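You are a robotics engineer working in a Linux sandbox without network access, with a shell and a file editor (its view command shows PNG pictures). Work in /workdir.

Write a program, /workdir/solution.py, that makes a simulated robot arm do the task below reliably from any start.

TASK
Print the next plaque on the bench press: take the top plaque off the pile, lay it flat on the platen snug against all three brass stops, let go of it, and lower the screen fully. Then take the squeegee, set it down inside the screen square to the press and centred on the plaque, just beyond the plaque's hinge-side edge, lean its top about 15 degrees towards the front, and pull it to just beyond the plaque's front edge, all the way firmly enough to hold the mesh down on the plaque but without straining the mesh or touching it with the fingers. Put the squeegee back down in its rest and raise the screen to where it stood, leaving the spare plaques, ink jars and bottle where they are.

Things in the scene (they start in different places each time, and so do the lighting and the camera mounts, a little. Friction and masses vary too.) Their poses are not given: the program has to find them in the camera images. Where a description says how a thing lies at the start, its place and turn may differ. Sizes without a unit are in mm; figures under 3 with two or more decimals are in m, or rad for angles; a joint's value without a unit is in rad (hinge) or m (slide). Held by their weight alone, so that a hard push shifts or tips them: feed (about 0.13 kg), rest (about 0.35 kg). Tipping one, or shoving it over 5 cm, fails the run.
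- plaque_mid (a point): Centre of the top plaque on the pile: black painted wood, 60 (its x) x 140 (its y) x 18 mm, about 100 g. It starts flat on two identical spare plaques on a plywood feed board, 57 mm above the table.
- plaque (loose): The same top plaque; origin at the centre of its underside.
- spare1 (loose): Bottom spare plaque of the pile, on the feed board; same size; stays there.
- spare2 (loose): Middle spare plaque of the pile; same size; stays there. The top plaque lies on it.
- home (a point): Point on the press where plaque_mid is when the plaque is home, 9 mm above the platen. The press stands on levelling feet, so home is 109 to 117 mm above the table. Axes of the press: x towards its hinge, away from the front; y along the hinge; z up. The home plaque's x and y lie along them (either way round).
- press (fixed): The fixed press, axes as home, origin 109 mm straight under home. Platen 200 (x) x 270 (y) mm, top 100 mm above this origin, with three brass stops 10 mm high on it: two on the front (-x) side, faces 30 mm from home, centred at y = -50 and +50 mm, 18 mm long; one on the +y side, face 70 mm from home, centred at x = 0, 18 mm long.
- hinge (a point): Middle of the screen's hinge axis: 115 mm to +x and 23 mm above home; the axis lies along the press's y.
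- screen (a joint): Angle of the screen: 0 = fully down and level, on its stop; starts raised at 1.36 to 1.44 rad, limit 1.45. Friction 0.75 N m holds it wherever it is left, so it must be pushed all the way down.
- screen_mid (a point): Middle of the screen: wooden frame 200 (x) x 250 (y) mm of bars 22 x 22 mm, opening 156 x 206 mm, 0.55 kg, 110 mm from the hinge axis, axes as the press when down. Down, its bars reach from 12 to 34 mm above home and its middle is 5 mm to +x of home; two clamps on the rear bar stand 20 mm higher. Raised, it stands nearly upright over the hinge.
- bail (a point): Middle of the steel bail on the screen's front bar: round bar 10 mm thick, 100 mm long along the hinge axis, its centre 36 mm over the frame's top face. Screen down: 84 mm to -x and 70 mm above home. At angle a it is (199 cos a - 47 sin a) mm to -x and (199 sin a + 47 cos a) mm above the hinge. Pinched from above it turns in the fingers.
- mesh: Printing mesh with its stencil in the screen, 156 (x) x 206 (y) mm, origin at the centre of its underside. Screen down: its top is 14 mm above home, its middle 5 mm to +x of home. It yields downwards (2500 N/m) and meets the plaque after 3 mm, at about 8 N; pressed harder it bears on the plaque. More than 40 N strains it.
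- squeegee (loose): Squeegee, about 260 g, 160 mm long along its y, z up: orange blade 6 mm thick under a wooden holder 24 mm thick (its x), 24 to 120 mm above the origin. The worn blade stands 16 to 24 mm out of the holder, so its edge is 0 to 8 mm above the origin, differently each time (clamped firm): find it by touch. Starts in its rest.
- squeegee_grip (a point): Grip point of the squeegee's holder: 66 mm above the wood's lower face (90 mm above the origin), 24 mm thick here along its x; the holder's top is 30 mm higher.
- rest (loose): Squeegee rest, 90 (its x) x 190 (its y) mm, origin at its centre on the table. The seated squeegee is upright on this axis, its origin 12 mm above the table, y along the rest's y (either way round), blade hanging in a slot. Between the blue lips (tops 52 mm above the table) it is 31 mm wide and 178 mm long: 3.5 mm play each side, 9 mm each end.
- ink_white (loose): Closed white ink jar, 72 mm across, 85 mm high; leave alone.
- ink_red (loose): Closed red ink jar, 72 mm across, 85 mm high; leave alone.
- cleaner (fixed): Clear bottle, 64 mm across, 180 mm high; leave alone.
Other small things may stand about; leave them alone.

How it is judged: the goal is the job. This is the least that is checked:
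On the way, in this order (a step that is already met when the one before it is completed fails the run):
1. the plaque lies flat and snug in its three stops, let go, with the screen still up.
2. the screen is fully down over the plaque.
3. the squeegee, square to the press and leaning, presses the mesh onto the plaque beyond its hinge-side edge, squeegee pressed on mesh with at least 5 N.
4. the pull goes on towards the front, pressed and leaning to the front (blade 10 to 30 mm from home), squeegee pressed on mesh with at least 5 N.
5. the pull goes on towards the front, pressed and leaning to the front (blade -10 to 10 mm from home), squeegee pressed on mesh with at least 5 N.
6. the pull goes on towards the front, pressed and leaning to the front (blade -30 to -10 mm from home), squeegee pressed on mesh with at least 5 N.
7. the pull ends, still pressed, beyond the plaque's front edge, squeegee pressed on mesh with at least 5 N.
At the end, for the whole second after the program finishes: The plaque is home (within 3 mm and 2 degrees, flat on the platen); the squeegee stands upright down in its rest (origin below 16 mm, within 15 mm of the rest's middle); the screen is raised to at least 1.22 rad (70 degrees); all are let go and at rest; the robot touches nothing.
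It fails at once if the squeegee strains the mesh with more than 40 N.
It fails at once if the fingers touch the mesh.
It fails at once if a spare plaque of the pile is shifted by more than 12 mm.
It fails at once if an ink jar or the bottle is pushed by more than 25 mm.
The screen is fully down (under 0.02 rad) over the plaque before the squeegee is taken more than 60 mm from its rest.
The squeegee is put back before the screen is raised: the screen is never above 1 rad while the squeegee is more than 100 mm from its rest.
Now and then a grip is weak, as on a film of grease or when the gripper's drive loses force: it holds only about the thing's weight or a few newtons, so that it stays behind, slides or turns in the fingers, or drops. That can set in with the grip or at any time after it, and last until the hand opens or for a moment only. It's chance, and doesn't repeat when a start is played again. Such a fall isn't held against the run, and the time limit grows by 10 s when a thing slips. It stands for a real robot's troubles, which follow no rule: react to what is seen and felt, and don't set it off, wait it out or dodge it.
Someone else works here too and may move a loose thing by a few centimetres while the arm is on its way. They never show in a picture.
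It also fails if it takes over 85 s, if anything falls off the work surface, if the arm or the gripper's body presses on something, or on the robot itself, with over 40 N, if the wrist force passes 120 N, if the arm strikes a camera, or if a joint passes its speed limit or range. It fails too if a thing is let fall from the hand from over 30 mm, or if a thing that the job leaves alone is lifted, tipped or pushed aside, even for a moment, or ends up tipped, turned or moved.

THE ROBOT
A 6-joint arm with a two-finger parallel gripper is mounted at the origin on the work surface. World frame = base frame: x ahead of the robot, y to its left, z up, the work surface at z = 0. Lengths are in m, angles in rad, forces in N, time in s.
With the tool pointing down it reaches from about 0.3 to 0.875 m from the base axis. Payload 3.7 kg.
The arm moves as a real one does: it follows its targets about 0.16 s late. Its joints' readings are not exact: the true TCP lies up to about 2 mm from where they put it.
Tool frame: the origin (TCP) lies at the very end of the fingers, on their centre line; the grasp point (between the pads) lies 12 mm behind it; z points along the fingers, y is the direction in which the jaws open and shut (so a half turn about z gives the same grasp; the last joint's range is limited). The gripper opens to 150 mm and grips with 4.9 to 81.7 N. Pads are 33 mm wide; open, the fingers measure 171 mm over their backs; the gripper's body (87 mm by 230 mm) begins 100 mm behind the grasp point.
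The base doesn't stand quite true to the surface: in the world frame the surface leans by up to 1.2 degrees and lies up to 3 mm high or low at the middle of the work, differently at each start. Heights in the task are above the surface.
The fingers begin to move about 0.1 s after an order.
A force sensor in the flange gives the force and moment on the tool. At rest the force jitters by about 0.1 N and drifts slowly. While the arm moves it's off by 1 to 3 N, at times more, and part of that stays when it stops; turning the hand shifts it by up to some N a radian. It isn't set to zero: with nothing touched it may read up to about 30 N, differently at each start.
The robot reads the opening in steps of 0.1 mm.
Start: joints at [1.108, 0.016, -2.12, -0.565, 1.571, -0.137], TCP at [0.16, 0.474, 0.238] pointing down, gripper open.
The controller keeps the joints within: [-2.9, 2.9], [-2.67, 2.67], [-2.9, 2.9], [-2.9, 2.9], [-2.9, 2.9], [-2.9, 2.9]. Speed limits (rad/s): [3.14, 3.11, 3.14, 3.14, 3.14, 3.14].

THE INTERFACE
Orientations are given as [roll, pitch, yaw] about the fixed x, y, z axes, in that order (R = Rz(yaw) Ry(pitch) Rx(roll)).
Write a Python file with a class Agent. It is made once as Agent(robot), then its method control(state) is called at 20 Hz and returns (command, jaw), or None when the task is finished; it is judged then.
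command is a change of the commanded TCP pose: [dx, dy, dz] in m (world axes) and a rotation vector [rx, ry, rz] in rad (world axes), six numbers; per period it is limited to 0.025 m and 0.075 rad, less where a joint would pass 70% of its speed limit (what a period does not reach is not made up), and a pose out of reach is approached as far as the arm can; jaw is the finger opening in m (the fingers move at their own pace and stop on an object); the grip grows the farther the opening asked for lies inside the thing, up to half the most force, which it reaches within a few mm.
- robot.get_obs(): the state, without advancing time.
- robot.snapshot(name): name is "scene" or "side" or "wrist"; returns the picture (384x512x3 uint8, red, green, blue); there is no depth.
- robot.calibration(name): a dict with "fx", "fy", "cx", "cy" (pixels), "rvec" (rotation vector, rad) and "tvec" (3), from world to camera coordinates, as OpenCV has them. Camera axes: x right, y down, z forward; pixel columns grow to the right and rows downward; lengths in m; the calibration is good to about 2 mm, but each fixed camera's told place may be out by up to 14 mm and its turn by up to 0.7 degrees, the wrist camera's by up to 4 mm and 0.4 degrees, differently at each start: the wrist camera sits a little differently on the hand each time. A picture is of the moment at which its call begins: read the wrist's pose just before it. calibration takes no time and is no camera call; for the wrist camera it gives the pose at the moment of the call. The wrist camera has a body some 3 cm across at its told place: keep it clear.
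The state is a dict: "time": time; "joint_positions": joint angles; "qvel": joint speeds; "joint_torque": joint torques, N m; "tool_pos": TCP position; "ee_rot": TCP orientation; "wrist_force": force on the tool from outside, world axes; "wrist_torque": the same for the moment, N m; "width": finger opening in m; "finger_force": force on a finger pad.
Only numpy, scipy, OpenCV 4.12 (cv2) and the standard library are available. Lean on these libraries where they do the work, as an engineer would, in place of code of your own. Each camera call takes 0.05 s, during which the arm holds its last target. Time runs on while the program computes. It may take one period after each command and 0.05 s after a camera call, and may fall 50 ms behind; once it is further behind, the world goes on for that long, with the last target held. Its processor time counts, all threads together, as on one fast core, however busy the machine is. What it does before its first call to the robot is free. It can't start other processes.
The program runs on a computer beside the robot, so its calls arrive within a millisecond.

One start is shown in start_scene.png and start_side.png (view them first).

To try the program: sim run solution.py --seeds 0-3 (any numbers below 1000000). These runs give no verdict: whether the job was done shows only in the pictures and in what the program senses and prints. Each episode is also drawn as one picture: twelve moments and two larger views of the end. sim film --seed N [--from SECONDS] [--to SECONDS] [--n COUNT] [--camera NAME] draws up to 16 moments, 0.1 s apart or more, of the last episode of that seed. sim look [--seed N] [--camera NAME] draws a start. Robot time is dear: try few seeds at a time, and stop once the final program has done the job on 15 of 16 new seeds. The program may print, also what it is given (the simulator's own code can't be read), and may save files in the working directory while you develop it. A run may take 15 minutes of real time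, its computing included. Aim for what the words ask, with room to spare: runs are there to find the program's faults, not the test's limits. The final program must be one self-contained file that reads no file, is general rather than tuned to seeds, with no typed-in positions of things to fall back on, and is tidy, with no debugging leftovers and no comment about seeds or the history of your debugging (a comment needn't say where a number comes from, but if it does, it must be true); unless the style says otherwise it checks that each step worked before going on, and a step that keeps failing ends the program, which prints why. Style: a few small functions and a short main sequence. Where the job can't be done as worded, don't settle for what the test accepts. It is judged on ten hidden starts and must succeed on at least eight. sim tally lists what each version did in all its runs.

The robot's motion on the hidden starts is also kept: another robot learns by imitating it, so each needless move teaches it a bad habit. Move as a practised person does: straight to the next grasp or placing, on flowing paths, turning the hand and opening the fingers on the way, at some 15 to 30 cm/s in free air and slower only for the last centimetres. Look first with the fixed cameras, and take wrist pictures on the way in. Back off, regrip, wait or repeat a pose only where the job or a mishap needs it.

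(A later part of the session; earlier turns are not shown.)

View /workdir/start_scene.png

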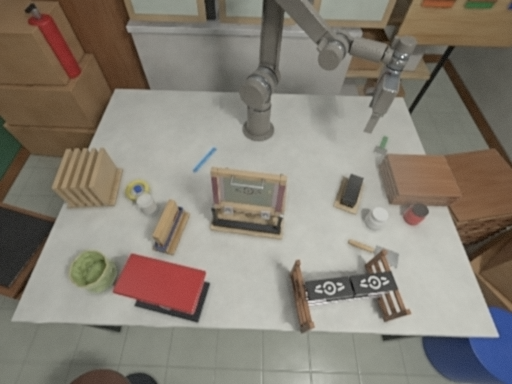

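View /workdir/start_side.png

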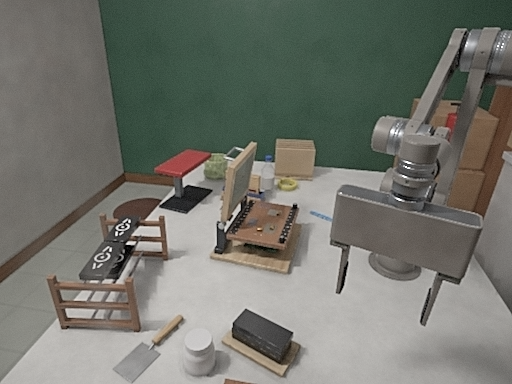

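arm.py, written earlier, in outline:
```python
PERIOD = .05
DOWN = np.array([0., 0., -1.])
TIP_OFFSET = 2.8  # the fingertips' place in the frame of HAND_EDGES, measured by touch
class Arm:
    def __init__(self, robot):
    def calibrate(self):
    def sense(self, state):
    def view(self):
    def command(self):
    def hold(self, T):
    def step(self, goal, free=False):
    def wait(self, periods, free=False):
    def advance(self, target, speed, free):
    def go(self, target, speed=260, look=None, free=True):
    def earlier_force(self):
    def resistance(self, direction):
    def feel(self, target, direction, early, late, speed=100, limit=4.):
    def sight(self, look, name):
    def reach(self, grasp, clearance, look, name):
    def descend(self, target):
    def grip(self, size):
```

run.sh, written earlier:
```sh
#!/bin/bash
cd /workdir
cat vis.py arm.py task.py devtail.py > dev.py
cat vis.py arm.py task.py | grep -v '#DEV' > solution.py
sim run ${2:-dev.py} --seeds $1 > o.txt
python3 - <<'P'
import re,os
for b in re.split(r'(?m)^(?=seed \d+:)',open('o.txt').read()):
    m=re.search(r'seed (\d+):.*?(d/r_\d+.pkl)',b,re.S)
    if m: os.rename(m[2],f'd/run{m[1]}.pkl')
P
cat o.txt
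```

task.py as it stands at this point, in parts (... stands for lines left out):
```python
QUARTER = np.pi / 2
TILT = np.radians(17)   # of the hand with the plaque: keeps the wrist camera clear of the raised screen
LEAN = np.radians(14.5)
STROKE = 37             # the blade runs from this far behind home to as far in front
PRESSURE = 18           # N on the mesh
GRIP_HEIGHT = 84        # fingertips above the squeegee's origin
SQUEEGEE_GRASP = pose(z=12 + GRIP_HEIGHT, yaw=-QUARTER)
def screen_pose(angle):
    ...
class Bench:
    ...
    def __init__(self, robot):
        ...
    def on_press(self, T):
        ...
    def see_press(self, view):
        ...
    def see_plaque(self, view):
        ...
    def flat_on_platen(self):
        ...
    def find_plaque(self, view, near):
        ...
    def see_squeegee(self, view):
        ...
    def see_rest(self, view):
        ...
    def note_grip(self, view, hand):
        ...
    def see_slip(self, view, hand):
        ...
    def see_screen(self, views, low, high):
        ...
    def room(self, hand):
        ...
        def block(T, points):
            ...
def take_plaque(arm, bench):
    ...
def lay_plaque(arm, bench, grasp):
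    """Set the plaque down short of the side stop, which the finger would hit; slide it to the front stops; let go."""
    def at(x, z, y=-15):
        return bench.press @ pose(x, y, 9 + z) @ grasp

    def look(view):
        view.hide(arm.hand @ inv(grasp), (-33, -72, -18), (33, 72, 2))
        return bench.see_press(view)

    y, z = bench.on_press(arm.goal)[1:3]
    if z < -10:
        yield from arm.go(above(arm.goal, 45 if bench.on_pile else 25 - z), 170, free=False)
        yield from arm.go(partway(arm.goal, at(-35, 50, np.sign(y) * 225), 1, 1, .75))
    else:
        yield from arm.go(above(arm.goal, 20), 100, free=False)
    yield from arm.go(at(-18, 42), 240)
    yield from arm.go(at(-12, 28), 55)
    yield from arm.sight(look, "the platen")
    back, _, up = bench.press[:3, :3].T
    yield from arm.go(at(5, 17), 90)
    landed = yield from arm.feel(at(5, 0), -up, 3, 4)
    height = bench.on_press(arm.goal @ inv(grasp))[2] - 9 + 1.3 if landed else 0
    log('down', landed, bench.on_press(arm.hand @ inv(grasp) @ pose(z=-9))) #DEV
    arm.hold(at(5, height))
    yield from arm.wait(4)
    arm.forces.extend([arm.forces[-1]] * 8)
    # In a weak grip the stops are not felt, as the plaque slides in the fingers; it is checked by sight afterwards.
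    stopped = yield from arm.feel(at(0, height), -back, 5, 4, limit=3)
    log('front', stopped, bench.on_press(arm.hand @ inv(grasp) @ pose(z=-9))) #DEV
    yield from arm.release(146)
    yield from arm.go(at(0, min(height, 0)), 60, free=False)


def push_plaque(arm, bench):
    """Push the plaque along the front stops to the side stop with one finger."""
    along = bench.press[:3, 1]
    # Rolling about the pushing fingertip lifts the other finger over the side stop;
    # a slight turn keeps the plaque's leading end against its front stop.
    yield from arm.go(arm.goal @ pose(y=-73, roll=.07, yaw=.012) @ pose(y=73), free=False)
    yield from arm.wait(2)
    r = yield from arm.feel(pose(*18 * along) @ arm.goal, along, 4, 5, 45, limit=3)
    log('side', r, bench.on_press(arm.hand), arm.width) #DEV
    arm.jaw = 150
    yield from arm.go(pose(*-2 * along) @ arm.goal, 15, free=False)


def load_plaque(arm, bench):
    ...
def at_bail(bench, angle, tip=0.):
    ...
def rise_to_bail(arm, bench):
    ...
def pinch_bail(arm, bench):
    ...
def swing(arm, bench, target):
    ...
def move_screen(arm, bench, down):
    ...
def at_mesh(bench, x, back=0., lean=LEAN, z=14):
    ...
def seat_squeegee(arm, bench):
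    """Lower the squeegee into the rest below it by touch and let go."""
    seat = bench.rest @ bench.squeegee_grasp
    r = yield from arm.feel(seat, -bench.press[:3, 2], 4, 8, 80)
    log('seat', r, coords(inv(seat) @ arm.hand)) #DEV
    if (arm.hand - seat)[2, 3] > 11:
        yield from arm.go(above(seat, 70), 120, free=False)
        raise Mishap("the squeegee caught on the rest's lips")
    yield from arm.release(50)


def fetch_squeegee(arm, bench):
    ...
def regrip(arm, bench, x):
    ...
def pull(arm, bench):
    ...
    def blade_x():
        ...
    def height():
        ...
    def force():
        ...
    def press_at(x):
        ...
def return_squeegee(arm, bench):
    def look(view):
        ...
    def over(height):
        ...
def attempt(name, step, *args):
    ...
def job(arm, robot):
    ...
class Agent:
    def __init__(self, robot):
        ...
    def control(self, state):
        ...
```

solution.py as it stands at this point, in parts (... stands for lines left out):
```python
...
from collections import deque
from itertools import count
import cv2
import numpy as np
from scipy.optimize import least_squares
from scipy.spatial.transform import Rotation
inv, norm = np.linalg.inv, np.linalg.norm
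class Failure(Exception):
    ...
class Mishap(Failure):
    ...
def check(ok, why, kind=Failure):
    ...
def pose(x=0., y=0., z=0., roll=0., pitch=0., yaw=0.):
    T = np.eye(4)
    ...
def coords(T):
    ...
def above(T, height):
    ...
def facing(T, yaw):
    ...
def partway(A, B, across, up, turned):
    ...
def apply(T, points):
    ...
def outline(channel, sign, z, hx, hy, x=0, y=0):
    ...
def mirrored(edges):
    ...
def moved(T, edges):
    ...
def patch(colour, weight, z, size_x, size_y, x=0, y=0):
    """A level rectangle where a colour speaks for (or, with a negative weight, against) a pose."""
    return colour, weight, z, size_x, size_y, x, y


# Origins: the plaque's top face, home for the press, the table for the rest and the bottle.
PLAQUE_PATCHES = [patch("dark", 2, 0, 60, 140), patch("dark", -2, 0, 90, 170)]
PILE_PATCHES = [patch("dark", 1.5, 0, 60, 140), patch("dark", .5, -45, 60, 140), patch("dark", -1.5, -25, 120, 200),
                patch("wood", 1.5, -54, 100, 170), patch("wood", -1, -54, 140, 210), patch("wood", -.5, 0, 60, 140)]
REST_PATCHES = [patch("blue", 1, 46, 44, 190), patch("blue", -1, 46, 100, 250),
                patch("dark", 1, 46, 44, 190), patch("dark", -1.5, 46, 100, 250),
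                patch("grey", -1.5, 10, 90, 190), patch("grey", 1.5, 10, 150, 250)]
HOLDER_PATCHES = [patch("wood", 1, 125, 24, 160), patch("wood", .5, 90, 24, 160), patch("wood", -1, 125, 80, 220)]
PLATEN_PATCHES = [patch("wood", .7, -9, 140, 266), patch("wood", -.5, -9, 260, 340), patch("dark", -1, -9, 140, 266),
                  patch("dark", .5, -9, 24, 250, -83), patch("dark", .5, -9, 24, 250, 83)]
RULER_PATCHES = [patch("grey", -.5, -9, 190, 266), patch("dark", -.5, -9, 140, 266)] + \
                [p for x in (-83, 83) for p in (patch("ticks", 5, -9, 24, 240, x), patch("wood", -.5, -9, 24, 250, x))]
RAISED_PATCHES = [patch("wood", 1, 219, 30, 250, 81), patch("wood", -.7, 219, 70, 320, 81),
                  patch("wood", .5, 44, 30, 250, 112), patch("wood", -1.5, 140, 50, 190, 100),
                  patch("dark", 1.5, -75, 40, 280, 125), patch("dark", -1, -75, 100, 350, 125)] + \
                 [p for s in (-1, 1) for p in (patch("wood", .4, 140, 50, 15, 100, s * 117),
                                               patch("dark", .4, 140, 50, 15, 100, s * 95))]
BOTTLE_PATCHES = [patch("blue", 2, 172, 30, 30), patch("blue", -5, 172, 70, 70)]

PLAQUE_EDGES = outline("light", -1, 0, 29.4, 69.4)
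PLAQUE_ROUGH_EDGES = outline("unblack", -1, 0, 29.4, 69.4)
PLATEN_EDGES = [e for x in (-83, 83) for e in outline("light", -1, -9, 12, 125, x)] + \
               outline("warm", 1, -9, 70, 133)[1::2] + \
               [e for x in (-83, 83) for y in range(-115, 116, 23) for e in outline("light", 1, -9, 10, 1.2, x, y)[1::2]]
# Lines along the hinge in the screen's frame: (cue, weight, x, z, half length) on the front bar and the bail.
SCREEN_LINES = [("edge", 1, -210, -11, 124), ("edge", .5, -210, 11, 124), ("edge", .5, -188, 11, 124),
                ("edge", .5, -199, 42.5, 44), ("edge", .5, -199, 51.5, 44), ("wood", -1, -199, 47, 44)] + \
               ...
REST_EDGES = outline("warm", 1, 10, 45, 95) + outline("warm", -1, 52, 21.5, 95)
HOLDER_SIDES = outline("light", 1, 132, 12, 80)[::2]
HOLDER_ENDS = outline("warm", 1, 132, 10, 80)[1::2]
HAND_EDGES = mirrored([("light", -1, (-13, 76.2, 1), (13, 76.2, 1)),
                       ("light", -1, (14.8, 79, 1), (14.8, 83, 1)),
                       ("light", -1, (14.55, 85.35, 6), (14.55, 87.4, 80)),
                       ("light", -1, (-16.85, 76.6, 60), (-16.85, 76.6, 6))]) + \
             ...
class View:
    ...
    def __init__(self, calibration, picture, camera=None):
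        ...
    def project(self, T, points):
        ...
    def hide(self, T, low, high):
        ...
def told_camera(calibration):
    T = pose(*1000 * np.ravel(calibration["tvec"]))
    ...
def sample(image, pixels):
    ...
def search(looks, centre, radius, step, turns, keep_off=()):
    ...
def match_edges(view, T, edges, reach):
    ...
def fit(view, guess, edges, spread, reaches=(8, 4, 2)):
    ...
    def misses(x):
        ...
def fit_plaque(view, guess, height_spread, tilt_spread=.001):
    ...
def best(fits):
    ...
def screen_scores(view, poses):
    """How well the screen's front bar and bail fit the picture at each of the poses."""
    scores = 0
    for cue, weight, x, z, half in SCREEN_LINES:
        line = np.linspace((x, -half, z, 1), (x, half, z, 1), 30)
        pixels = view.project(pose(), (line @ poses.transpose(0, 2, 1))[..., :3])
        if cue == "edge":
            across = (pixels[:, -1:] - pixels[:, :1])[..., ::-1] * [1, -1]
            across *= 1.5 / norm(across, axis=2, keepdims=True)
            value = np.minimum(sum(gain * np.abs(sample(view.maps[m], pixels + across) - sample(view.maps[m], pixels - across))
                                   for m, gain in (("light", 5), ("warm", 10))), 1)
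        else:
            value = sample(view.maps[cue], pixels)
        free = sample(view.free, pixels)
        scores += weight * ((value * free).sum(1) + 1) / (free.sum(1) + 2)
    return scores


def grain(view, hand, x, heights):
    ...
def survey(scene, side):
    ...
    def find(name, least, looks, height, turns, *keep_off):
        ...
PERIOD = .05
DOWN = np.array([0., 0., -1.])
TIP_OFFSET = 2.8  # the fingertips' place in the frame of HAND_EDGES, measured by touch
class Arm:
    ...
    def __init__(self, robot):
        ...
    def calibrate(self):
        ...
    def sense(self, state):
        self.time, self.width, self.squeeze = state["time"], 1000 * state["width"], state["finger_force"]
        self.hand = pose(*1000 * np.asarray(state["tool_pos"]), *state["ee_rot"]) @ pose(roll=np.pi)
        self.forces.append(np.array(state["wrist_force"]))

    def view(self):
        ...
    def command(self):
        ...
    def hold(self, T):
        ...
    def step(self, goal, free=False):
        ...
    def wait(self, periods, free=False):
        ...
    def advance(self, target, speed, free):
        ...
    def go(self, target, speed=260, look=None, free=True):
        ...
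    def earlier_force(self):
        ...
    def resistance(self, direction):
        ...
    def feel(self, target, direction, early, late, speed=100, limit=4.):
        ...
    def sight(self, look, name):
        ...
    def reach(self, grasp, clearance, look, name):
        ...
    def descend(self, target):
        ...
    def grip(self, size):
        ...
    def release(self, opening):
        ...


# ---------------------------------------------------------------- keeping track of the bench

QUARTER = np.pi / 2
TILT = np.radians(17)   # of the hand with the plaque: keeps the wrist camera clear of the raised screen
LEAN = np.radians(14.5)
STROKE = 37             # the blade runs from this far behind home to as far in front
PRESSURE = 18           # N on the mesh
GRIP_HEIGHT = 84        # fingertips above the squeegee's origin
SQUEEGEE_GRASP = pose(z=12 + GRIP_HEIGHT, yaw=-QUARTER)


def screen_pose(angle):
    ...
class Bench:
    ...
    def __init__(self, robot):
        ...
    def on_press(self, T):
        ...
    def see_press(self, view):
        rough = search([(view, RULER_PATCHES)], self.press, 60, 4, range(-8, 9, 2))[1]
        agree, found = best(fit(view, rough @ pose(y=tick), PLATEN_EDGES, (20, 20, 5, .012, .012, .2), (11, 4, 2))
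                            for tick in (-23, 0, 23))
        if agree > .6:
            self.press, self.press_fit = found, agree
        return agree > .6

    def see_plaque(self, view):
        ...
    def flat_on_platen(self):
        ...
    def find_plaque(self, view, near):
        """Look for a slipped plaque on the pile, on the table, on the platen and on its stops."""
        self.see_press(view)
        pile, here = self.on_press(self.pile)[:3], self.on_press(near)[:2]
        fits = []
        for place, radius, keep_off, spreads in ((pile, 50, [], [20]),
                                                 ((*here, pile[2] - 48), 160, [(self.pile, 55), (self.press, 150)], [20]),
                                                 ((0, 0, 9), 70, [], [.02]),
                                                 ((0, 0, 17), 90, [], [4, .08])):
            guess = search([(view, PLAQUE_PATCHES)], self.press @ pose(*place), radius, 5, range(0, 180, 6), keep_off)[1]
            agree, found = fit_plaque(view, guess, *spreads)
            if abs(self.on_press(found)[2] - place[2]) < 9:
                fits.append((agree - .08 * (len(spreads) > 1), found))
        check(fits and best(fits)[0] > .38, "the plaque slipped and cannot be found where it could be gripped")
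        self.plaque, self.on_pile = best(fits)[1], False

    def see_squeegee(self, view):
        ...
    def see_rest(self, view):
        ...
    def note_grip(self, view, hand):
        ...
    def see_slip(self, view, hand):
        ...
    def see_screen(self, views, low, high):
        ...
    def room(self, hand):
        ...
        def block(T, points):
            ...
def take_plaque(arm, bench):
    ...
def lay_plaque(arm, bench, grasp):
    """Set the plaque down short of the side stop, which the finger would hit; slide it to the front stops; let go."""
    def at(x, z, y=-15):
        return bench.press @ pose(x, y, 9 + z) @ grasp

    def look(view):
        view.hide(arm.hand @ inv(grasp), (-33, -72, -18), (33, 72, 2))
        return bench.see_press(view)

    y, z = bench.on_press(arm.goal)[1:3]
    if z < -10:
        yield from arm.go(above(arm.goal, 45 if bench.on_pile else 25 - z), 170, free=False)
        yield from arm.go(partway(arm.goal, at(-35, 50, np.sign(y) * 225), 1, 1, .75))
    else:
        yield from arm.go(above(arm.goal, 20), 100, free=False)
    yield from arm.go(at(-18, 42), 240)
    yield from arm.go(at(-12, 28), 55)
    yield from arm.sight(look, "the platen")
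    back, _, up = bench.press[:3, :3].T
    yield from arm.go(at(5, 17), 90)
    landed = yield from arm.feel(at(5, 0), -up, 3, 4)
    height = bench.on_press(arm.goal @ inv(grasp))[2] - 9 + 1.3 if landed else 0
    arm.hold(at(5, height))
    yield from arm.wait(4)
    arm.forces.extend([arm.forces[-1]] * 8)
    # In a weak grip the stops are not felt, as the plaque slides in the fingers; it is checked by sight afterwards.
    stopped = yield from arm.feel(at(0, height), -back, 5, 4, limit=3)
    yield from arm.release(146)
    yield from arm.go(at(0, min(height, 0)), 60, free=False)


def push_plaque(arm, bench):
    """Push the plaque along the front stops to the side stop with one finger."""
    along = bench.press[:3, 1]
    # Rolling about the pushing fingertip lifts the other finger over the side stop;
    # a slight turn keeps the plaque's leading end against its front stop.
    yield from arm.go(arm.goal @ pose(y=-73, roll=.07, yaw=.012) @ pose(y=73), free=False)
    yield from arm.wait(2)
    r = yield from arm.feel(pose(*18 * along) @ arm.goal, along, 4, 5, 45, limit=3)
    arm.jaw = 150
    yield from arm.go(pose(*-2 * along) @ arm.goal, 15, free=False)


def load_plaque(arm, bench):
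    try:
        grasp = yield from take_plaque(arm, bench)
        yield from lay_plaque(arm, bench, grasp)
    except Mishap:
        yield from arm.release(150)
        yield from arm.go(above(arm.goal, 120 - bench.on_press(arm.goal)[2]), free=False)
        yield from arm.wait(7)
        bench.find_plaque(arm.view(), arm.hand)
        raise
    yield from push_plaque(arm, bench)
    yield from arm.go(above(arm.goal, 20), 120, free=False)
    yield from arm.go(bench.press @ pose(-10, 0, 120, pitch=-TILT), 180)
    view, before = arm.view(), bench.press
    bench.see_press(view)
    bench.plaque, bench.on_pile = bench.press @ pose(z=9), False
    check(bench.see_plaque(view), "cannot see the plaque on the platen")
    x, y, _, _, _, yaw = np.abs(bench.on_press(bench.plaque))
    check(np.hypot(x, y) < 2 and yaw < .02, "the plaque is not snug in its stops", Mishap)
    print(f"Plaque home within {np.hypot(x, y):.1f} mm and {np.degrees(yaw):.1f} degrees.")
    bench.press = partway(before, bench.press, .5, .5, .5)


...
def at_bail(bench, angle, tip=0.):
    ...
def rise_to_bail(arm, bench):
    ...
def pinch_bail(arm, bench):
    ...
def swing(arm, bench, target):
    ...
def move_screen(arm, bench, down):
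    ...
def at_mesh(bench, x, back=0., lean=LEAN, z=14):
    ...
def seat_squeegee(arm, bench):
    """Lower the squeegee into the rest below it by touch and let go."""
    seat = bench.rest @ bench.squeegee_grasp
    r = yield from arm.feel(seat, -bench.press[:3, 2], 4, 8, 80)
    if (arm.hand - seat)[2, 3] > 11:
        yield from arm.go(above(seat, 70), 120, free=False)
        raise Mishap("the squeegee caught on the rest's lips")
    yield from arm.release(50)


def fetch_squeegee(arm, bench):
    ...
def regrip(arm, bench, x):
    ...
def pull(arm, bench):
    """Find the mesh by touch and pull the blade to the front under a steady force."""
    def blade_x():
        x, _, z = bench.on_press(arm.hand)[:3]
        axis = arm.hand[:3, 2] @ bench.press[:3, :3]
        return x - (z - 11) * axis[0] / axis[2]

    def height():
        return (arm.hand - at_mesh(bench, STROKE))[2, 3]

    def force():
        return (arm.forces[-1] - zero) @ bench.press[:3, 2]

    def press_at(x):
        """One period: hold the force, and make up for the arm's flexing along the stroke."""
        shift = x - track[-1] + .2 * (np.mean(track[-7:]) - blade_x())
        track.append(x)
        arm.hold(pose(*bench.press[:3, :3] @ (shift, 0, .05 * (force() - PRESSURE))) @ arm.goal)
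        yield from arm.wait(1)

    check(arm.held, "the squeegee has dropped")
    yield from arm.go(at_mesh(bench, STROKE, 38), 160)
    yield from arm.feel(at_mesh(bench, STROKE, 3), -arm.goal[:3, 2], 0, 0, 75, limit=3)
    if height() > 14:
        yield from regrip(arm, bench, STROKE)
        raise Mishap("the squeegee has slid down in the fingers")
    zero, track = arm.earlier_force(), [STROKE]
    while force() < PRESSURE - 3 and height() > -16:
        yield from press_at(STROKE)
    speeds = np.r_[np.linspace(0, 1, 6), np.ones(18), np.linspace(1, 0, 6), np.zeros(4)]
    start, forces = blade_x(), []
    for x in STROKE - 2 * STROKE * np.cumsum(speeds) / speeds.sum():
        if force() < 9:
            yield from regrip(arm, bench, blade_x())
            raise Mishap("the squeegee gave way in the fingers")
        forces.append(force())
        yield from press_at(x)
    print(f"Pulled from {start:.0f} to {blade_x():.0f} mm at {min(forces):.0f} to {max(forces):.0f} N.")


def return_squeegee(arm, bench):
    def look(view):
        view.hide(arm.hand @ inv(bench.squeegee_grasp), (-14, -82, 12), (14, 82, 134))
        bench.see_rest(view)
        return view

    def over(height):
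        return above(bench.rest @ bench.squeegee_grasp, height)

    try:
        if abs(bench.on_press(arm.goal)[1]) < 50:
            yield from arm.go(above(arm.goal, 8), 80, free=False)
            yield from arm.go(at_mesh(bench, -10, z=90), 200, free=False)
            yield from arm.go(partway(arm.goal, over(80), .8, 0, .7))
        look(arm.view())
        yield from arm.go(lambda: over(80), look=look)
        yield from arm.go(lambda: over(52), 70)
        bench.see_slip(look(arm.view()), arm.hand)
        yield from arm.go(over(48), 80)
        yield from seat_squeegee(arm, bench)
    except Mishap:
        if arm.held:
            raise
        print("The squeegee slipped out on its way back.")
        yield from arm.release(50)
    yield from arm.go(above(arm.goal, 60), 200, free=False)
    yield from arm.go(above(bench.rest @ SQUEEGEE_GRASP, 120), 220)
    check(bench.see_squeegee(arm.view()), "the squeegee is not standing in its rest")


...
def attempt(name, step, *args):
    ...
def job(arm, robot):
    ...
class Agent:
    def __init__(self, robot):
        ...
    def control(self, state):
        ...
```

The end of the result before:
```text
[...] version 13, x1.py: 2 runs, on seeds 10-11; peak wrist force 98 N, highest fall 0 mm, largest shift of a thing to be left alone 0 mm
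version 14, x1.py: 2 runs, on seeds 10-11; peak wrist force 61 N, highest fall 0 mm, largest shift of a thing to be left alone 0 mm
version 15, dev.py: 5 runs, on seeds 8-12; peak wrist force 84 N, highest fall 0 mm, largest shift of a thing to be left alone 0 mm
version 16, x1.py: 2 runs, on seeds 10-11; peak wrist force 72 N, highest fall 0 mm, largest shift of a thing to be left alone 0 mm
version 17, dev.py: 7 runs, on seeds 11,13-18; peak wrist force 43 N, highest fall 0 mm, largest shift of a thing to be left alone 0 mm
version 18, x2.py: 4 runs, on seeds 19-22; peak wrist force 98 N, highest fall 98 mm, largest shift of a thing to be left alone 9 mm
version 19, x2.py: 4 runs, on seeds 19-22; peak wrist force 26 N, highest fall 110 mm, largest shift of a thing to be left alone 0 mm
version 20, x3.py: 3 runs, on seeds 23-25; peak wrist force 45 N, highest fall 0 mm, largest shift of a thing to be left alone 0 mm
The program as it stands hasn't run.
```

```bash
cd /workdir; sed -n 114,180p task.py; cat o.txt | tail -70; cat ed.py
```

```text

    def see_screen(self, views, low, high):
        angles = np.clip(np.arange(low, high, .003), 0, 1.45)
        poses = np.array([self.press @ screen_pose(a) for a in angles])
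        scores = np.mean([screen_scores(view, poses) for view in views], axis=0)
        self.angle = angles[scores.argmax()]
        log('screen', self.angle, float(scores.max()), float(scores[abs(angles - self.angle) > .025].max()), np.array([angles[screen_scores(v, poses).argmax()] * 100 for v in views])) #DEV
        return scores.max()

    def room(self, hand):
        """Least distance from gripper body, wrist and camera to the press and the bottle."""
        def block(T, points):
            return apply(inv(hand) @ T, points.reshape(3, -1).T)

        things = np.vstack([block(self.press @ screen_pose(self.angle), np.mgrid[-210:1:15, -125:126:25, -11:12:22]),
                            block(self.press, np.mgrid[-100:141:30, -150:151:30, 15:16]),
                            block(self.bottle, np.mgrid[-15:16:30, -15:16:30, 100:181:20])])
        boxes = ((0, 0, 152), (44, 115, 42)), ((0, 0, 300), (35, 35, 110)), ((84, -22, 207), (18, 18, 18))
        return min(norm(np.maximum(np.abs(things - middle) - half, 0), axis=1).min() for middle, half in boxes)


# ---------------------------------------------------------------- the plaque

def take_plaque(arm, bench):
    """Grip the plaque by its ends. Returns the hand's pose on the plaque."""
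    start, end = bench.on_press(arm.goal), bench.on_press(bench.plaque)
    # On the platen only a shallow grip clears the side stop.
    grasp = pose(-5, 0, -4.5, pitch=-TILT) if bench.flat_on_platen() else pose(2, 0, -7, pitch=-TILT)
    ways = [facing(bench.plaque, coords(arm.goal)[5] + turn) for turn in (0, np.pi)]
    log('room', np.array([bench.room(T @ grasp) for T in ways])) #DEV
    bench.plaque = max(ways, key=lambda T: min(bench.room(T @ grasp), 17 if bench.on_pile else 5))
    check(bench.room(bench.plaque @ grasp) > 4, "no room for the hand at the plaque")
    if start[1] * end[1] < 0 and abs(start[1] - end[1]) > 300:
        passing = bench.plaque @ grasp
        passing[:3, 3] = apply(bench.press, (-105, np.sign(end[1]) * 130, 130))
        yield from arm.go(passing)
    yield from arm.go(above(bench.plaque @ grasp, 140 if bench.on_pile else 90))
    yield from arm.reach(lambda: bench.plaque @ grasp, 24, bench.see_plaque, "the plaque")
    log('at', coords(inv(bench.plaque @ grasp) @ arm.hand)) #DEV
    yield from arm.grip(140)
    return grasp


def lay_plaque(arm, bench, grasp):
    """Set the plaque down short of the side stop, which the finger would hit; slide it to the front stops; let go."""
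    def at(x, z, y=-15):
        return bench.press @ pose(x, y, 9 + z) @ grasp

    def look(view):
        view.hide(arm.hand @ inv(grasp), (-33, -72, -18), (33, 72, 2))
        return bench.see_press(view)

    y, z = bench.on_press(arm.goal)[1:3]
    if z < -10:
        yield from arm.go(above(arm.goal, 45 if bench.on_pile else 25 - z), 170, free=False)
        yield from arm.go(partway(arm.goal, at(-35, 50, np.sign(y) * 225), 1, 1, .75))
    else:
        yield from arm.go(above(arm.goal, 20), 100, free=False)
    yield from arm.go(at(-18, 42), 240)
    yield from arm.go(at(-12, 28), 55)
    yield from arm.sight(look, "the platen")
    back, _, up = bench.press[:3, :3].T
    yield from arm.go(at(5, 17), 90)
    landed = yield from arm.feel(at(5, 0), -up, 3, 4)
    height = bench.on_press(arm.goal @ inv(grasp))[2] - 9 + 1.3 if landed else 0
    log('down', landed, bench.on_press(arm.hand @ inv(grasp) @ pose(z=-9))) #DEV
    arm.hold(at(5, height))
    33.07 rest 0.615 [-1.22 -0.01 -0.03 -0.    0.    0.37]
    33.07 held [0.99 1.  ] 0.000 0.000
    34.42 seat True [ 0.52  0.17 -0.29  0.07 -0.08 -0.12]
    35.22 squeegee 1.670 0.328 1.000 [372.18 408.74  -1.46  -0.48  -0.7   86.78] -0.544
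    37.67 at [-0.35  0.42  1.47  0.15 -0.02  0.15]
    38.02 grip 9.536 40.843
    38.22 FORCED BAIL 1
    39.42 screen 0.000 2.923 2.743 [0.]
    39.42 MISHAP
    raising the screen: the grip was lost
    40.67 at [-0.35  0.29  2.19  0.04  0.01 -0.02]
    41.02 grip 8.642 40.845
    44.02 screen 1.407 3.369 2.244 [140.7]
    Squeegee in its rest, screen back at 1.41 rad. Done.
    d/r_14532778.pkl
seed 25: ran (44.83 s, 0.18 s of it while the program computed)
  peaks (forces smoothed over 0.04 s; joint_speed as a share of its limit): {'wrist_N': 28.24, 'joint_speed': 0.54}
  printed:
    0.00 room [50.02 31.48]
    4.23 plaque 0.960 [ 531.82 -363.38   67.25    0.     -0.     88.  ]
    4.53 plaque 0.890 [ 531.8  -363.84   65.13    0.     -0.     87.94]
    4.78 plaque 0.970 [ 531.83 -363.66   65.48    0.     -0.     87.93]
    5.43 at [-0.06  0.49  0.25  0.06 -0.07 -0.08]
    5.68 grip 139.762 40.844
    8.23 press 0.912 [520.27 -99.28 109.36  -0.41   0.8   -2.96]
    9.28 down True [  5.5  -14.87  -0.75  -0.     0.06  -0.15]
    10.28 front True [ -0.13 -15.46  -0.8   -0.09  -0.12  -0.15]
    11.68 side True [ -0.13   3.14   4.35   3.72 -16.88   0.55] 146.020
    12.58 press 0.890 [520.31 -99.23 109.32  -0.49   0.89  -2.93]
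    12.58 plaque 0.710 [520.94 -99.29 118.31  -0.49   0.89  -3.29]
    12.58 HOME [ 0.5  -0.1   9.   -0.    0.   -0.35]
    Plaque home within 0.5 mm and 0.4 degrees.
    14.08 screen 1.400 3.304 1.867 [140. 140.]
    15.13 at [ 0.3  -0.24  1.46  0.1   0.    0.16]
    15.48 grip 9.536 40.850
    16.43 FORCED BAIL 0
    17.58 screen 0.714 3.256 2.584 [71.44]
    17.58 MISHAP
    lowering the screen: the grip was lost
    18.78 at [ 0.31 -0.07  2.28  0.04 -0.02 -0.  ]
    19.13 grip 9.536 40.850
    20.98 shut [-83.23   0.45  54.11  -0.29   0.01  90.07]
    22.88 squeegee 1.707 0.406 1.000 [451.   191.69  -2.94   0.94   0.13 105.88] 0.515
    23.23 squeegee 1.775 0.317 1.000 [450.99 190.13  -3.89   0.94   0.12 106.86] 1.001
    24.63 grip 23.840 40.687
    25.13 held [1. 1.] 0.000 0.000
    28.88 touch [-0.71 -0.76 -8.37 -0.47  0.06 -0.02]
    Pulled from 39 to -37 mm at 16 to 19 N.
    30.58 PULL x 38.824 39.390 -36.953 F 14.919 18.942 dz 0.029
    32.03 rest 0.547 [ 0.62 -0.95  0.1  -0.    0.   -0.9 ]
    32.33 rest 0.646 [ 1.97 -0.64 -0.03 -0.   -0.   -1.05]
    32.93 rest 0.585 [ 0.94  0.17  0.06 -0.    0.   -0.71]
    32.93 held [1. 1.] 0.000 0.000
    34.28 seat True [ 0.54  0.03 -0.24  0.03 -0.12 -0.11]
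    35.08 squeegee 1.700 0.309 1.000 [451.2  188.85  -3.6    0.95   0.11 107.59] -1.447
    37.18 at [-0.64  0.51  1.71  0.12 -0.02  0.1 ]
    37.53 grip 9.536 40.850
    37.73 FORCED BAIL 0
    38.93 screen 0.029 2.895 2.861 [2.87]
    38.93 MISHAP
    raising the screen: the grip was lost
    40.18 at [ 0.34  0.01  2.28  0.05 -0.01 -0.01]
    40.53 grip 9.536 40.851
    43.48 screen 1.398 2.992 1.949 [139.8]
    Squeegee in its rest, screen back at 1.40 rad. Done.
    d/r_14765472.pkl
seed 23 drawn, picture: /workdir/pics/film_80_23.png
seed 24 drawn, picture: /workdir/pics/film_80_24.png
seed 25 drawn, picture: /workdir/pics/film_80_25.png
3 run
def rep(f,*pairs):
    s=open(f).read()
    for a,b in zip(pairs[::2],pairs[1::2]):
        assert s.count(a)==1,(s.count(a),a)
        s=s.replace(a,b)
    open(f,'w').write(s)
def between(f,a,b,new):
    s=open(f).read();i=s.index(a);j=s.index(b,i) if b else len(s);open(f,'w').write(s[:i]+new+s[j:])
```

```bash
cd /workdir; mkdir -p bak; cp vis.py arm.py task.py bak/; cat > e9.py <<'E'
from ed import *
rep('arm.py','self.time, self.width, self.squeeze = state["time"], 1000','self.width, self.squeeze = 1000')
rep('vis.py','''               [e for x in (-83, 83) for y in range(-115, 116, 23) for e in outline("light", 1, -9, 10, 1.2, x, y)[1::2]]''',
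'''               [e for x in (-83, 83) for y in range(-115, 116, 23)
                for e in outline("light", 1, -9, 10, 1.2, x, y)[1::2]]''',
'''            value = np.minimum(sum(gain * np.abs(sample(view.maps[m], pixels + across) - sample(view.maps[m], pixels - across))
                                   for m, gain in (("light", 5), ("warm", 10))), 1)
''','''            light, warm = (np.abs(sample(view.maps[name], pixels + across) - sample(view.maps[name], pixels - across))
                           for name in ("light", "warm"))
            value = np.minimum(5 * light + 10 * warm, 1)
''')
rep('task.py','self.press, self.press_fit = found, agree','self.press = found',
'''        fits = []
        for place, radius, keep_off, spreads in ((pile, 50, [], [20]),
                                                 ((*here, pile[2] - 48), 160, [(self.pile, 55), (self.press, 150)], [20]),
                                                 ((0, 0, 9), 70, [], [.02]),
                                                 ((0, 0, 17), 90, [], [4, .08])):
            guess = search([(view, PLAQUE_PATCHES)], self.press @ pose(*place), radius, 5, range(0, 180, 6), keep_off)[1]
''','''        places = [(pile, 50, [], [20]),
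                  ((*here, pile[2] - 48), 160, [(self.pile, 55), (self.press, 150)], [20]),
                  ((0, 0, 9), 70, [], [.02]),
                  ((0, 0, 17), 90, [], [4, .08])]
        looks, fits = [(view, PLAQUE_PATCHES)], []
        for place, radius, keep_off, spreads in places:
            guess = search(looks, self.press @ pose(*place), radius, 5, range(0, 180, 6), keep_off)[1]
''',
'stopped = yield from arm.feel','yield from arm.feel',"log('front', stopped,","log('front',",
'r = yield from arm.feel(pose(*18','yield from arm.feel(pose(*18',"log('side', r,","log('side',",
'r = yield from arm.feel(seat','yield from arm.feel(seat',"log('seat', r,","log('seat',",
'def load_plaque(arm, bench):\n','def load_plaque(arm, bench):\n    """Bring the plaque home and check it by sight; after a slip, find it for the next try."""\n',
'def return_squeegee(arm, bench):\n','def return_squeegee(arm, bench):\n    """Carry the squeegee back, stand it in its rest and check it by sight."""\n',
'STROKE = 37 ','STROKE = 39 ',
'''    zero, track = arm.earlier_force(), [STROKE]
''','''    zero, track, firm = arm.earlier_force(), [STROKE], 0
''',
'''    while force() < PRESSURE - 3 and height() > -16:
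        yield from press_at(STROKE)
''','''    while firm < 3 and height() > -16:
        yield from press_at(STROKE)
        firm = firm + 1 if force() > PRESSURE - 4 else 0
''')
E
python3 e9.py && ./run.sh 100-103 solution.py; awk 'length>120' solution.py; grep -n -e 'log(' -e DEV -e 'open(' solution.py; python3 -m pyflakes solution.py
```

```text
seed 100: ran (3.83 s, 0.18 s of it while the program computed)
  peaks (forces smoothed over 0.04 s; joint_speed as a share of its limit): {'wrist_N': 83.53, 'joint_speed': 0.18}
  printed:
    Stopped: loading the plaque: the hand ran into something
seed 101: ran (4.02 s, 0.17 s of it while the program computed)
  peaks (forces smoothed over 0.04 s; joint_speed as a share of its limit): {'wrist_N': 1.31, 'joint_speed': 0.22}
  printed:
    Stopped: loading the plaque: cannot see the plaque
seed 102: ran (40.37 s, 0.17 s of it while the program computed)
  peaks (forces smoothed over 0.04 s; joint_speed as a share of its limit): {'wrist_N': 27.2, 'joint_speed': 0.52}
  printed:
    Plaque home within 0.7 mm and 0.1 degrees.
    Pulled from 41 to -39 mm at 16 to 19 N.
    Squeegee in its rest, screen back at 1.40 rad. Done.
seed 103: ran (37.91 s, 0.16 s of it while the program computed)
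  peaks (forces smoothed over 0.04 s; joint_speed as a share of its limit): {'wrist_N': 31.83, 'joint_speed': 0.52}
  printed:
    Plaque home within 0.8 mm and 0.4 degrees.
    Pulled from 41 to -39 mm at 16 to 19 N.
    Squeegee in its rest, screen back at 1.36 rad. Done.
seed 100 drawn, picture: /workdir/pics/film_84_100.png
seed 101 drawn, picture: /workdir/pics/film_84_101.png
seed 102 drawn, picture: /workdir/pics/film_84_102.png
seed 103 drawn, picture: /workdir/pics/film_84_103.png
4 run
```

View /workdir/pics/film_84_100.png

View /workdir/pics/film_84_101.png

```bash
cd /workdir; ls . d; cat show.py; for f in t*.py; do grep -l survey $f; done
```

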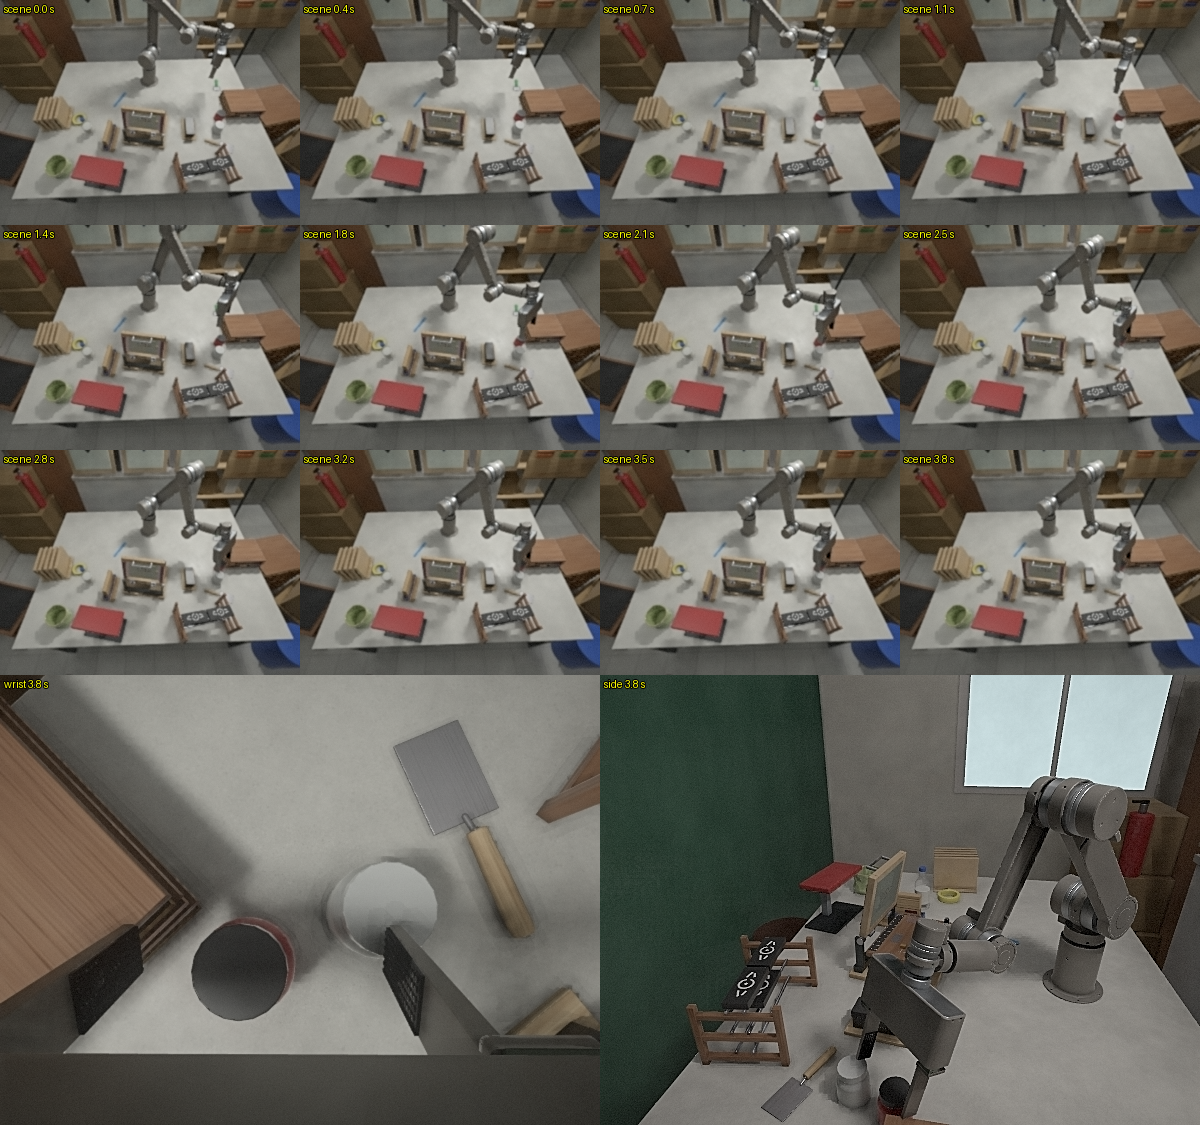

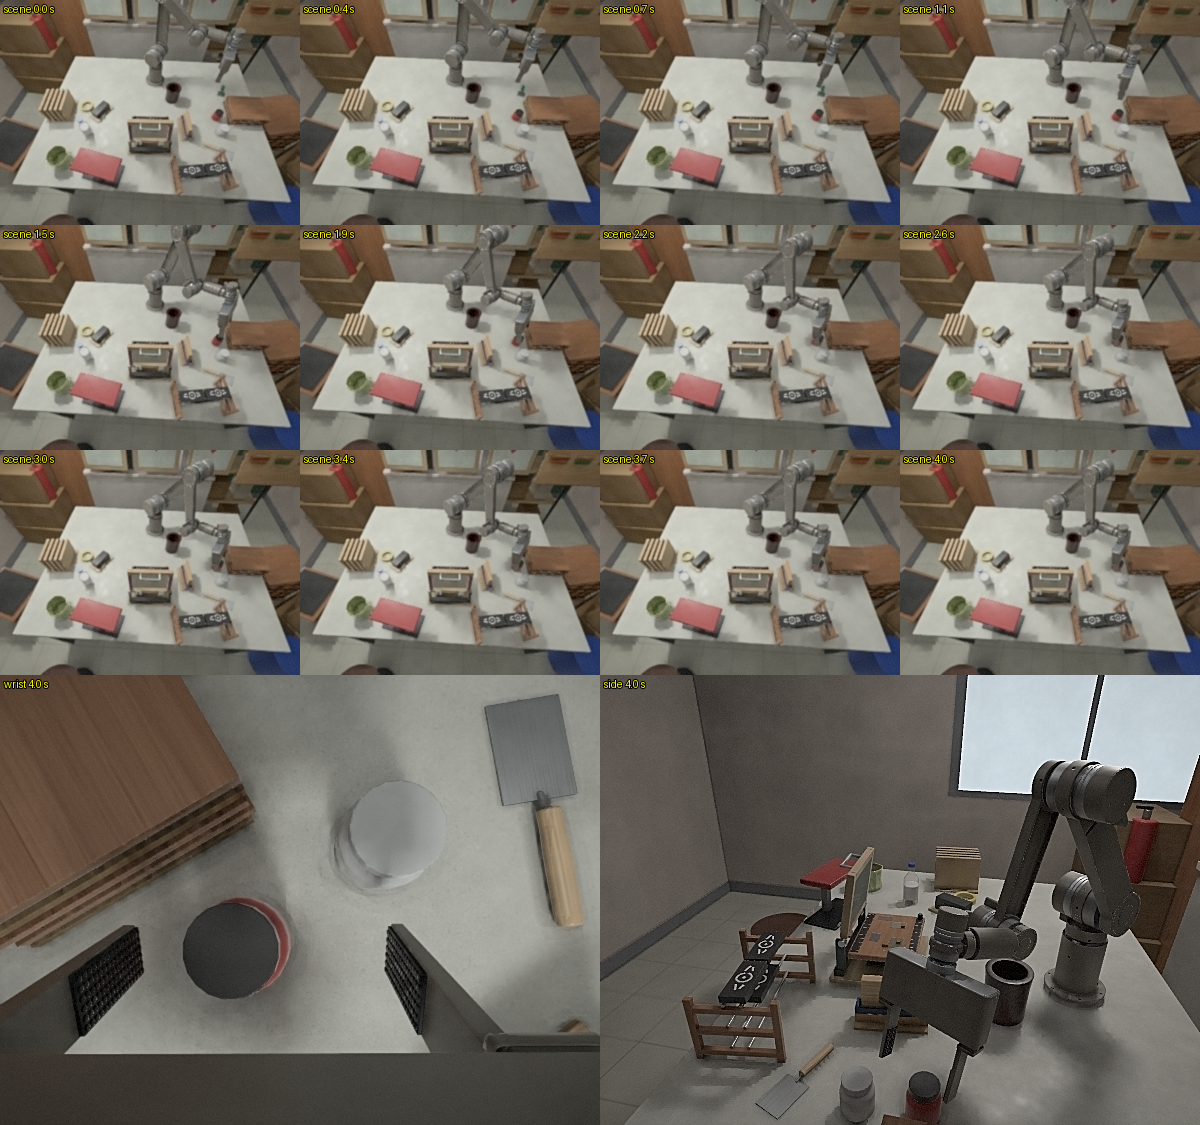

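```text
.:
arm.py
bak
brief.sh
d
dev.py
devtail.py
e9.py
ed.py
lib.py
m1.png
m2.png
m3.png
mont.py
o.txt
p0.py
p1.py
p2.py
p3.py
p3_.py
pics
plot.py
run.sh
show.py
solution.py
start_scene.png
start_side.png
t1.py
t10.py
t2.py
t3.py
t4.py
t5.py
t6.py
t7.py
t8.py
t9.py
task.py
tools.py
vis.py
x1.py
x1_.py
x2.py
x2_.py
x3.py
x3_.py

d:
p3.pkl
r_14678553.pkl
run10.pkl
run11.pkl
run12.pkl
run13.pkl
run14.pkl
run15.pkl
run16.pkl
run17.pkl
run18.pkl
run19.pkl
run2.pkl
run20.pkl
run21.pkl
run22.pkl
run23.pkl
run24.pkl
run25.pkl
run3.pkl
run4.pkl
run5.pkl
run6.pkl
run7.pkl
run8.pkl
run9.pkl
start0.pkl
start1.pkl
start10.pkl
start11.pkl
start12.pkl
start13.pkl
start14.pkl
start15.pkl
start2.pkl
start3.pkl
start4.pkl
start5.pkl
start6.pkl
start7.pkl
start8.pkl
start9.pkl
w2.pkl
w8.pkl
import sys
from tools import *
from vis import *
L=load(f'd/run{sys.argv[1]}.pkl');o=[]
t0,t1=(map(float,sys.argv[2:4]) if len(sys.argv)>2 else (0.3,99))
for i,(t,c,p,cam) in enumerate(L['snaps']):
    if not t0<=t<=t1: continue
    v=View(c,p,cam);im=big(p,1);txt='%d t=%.1f'%(i,t)
    cv2.drawContours(im,cv2.findContours(L['free'][i].astype('u1'),1,1)[0],-1,(255,100,0))
    for k,g,e,r in L['fits']:
        if k==i: draw(im,v,r[1],e[:12]);txt+=' %.2f'%r[0]
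    cv2.putText(im,txt,(5,335),0,.6,(0,255,255),2);o.append(im[:345])
n=len(o);cols=2 if n<5 else 3 if n<10 else 4 if n<21 else 5
mont(o,cols,'m1.png',min(1.8,3.8/cols))
t1.py
t10.py
task.py
```

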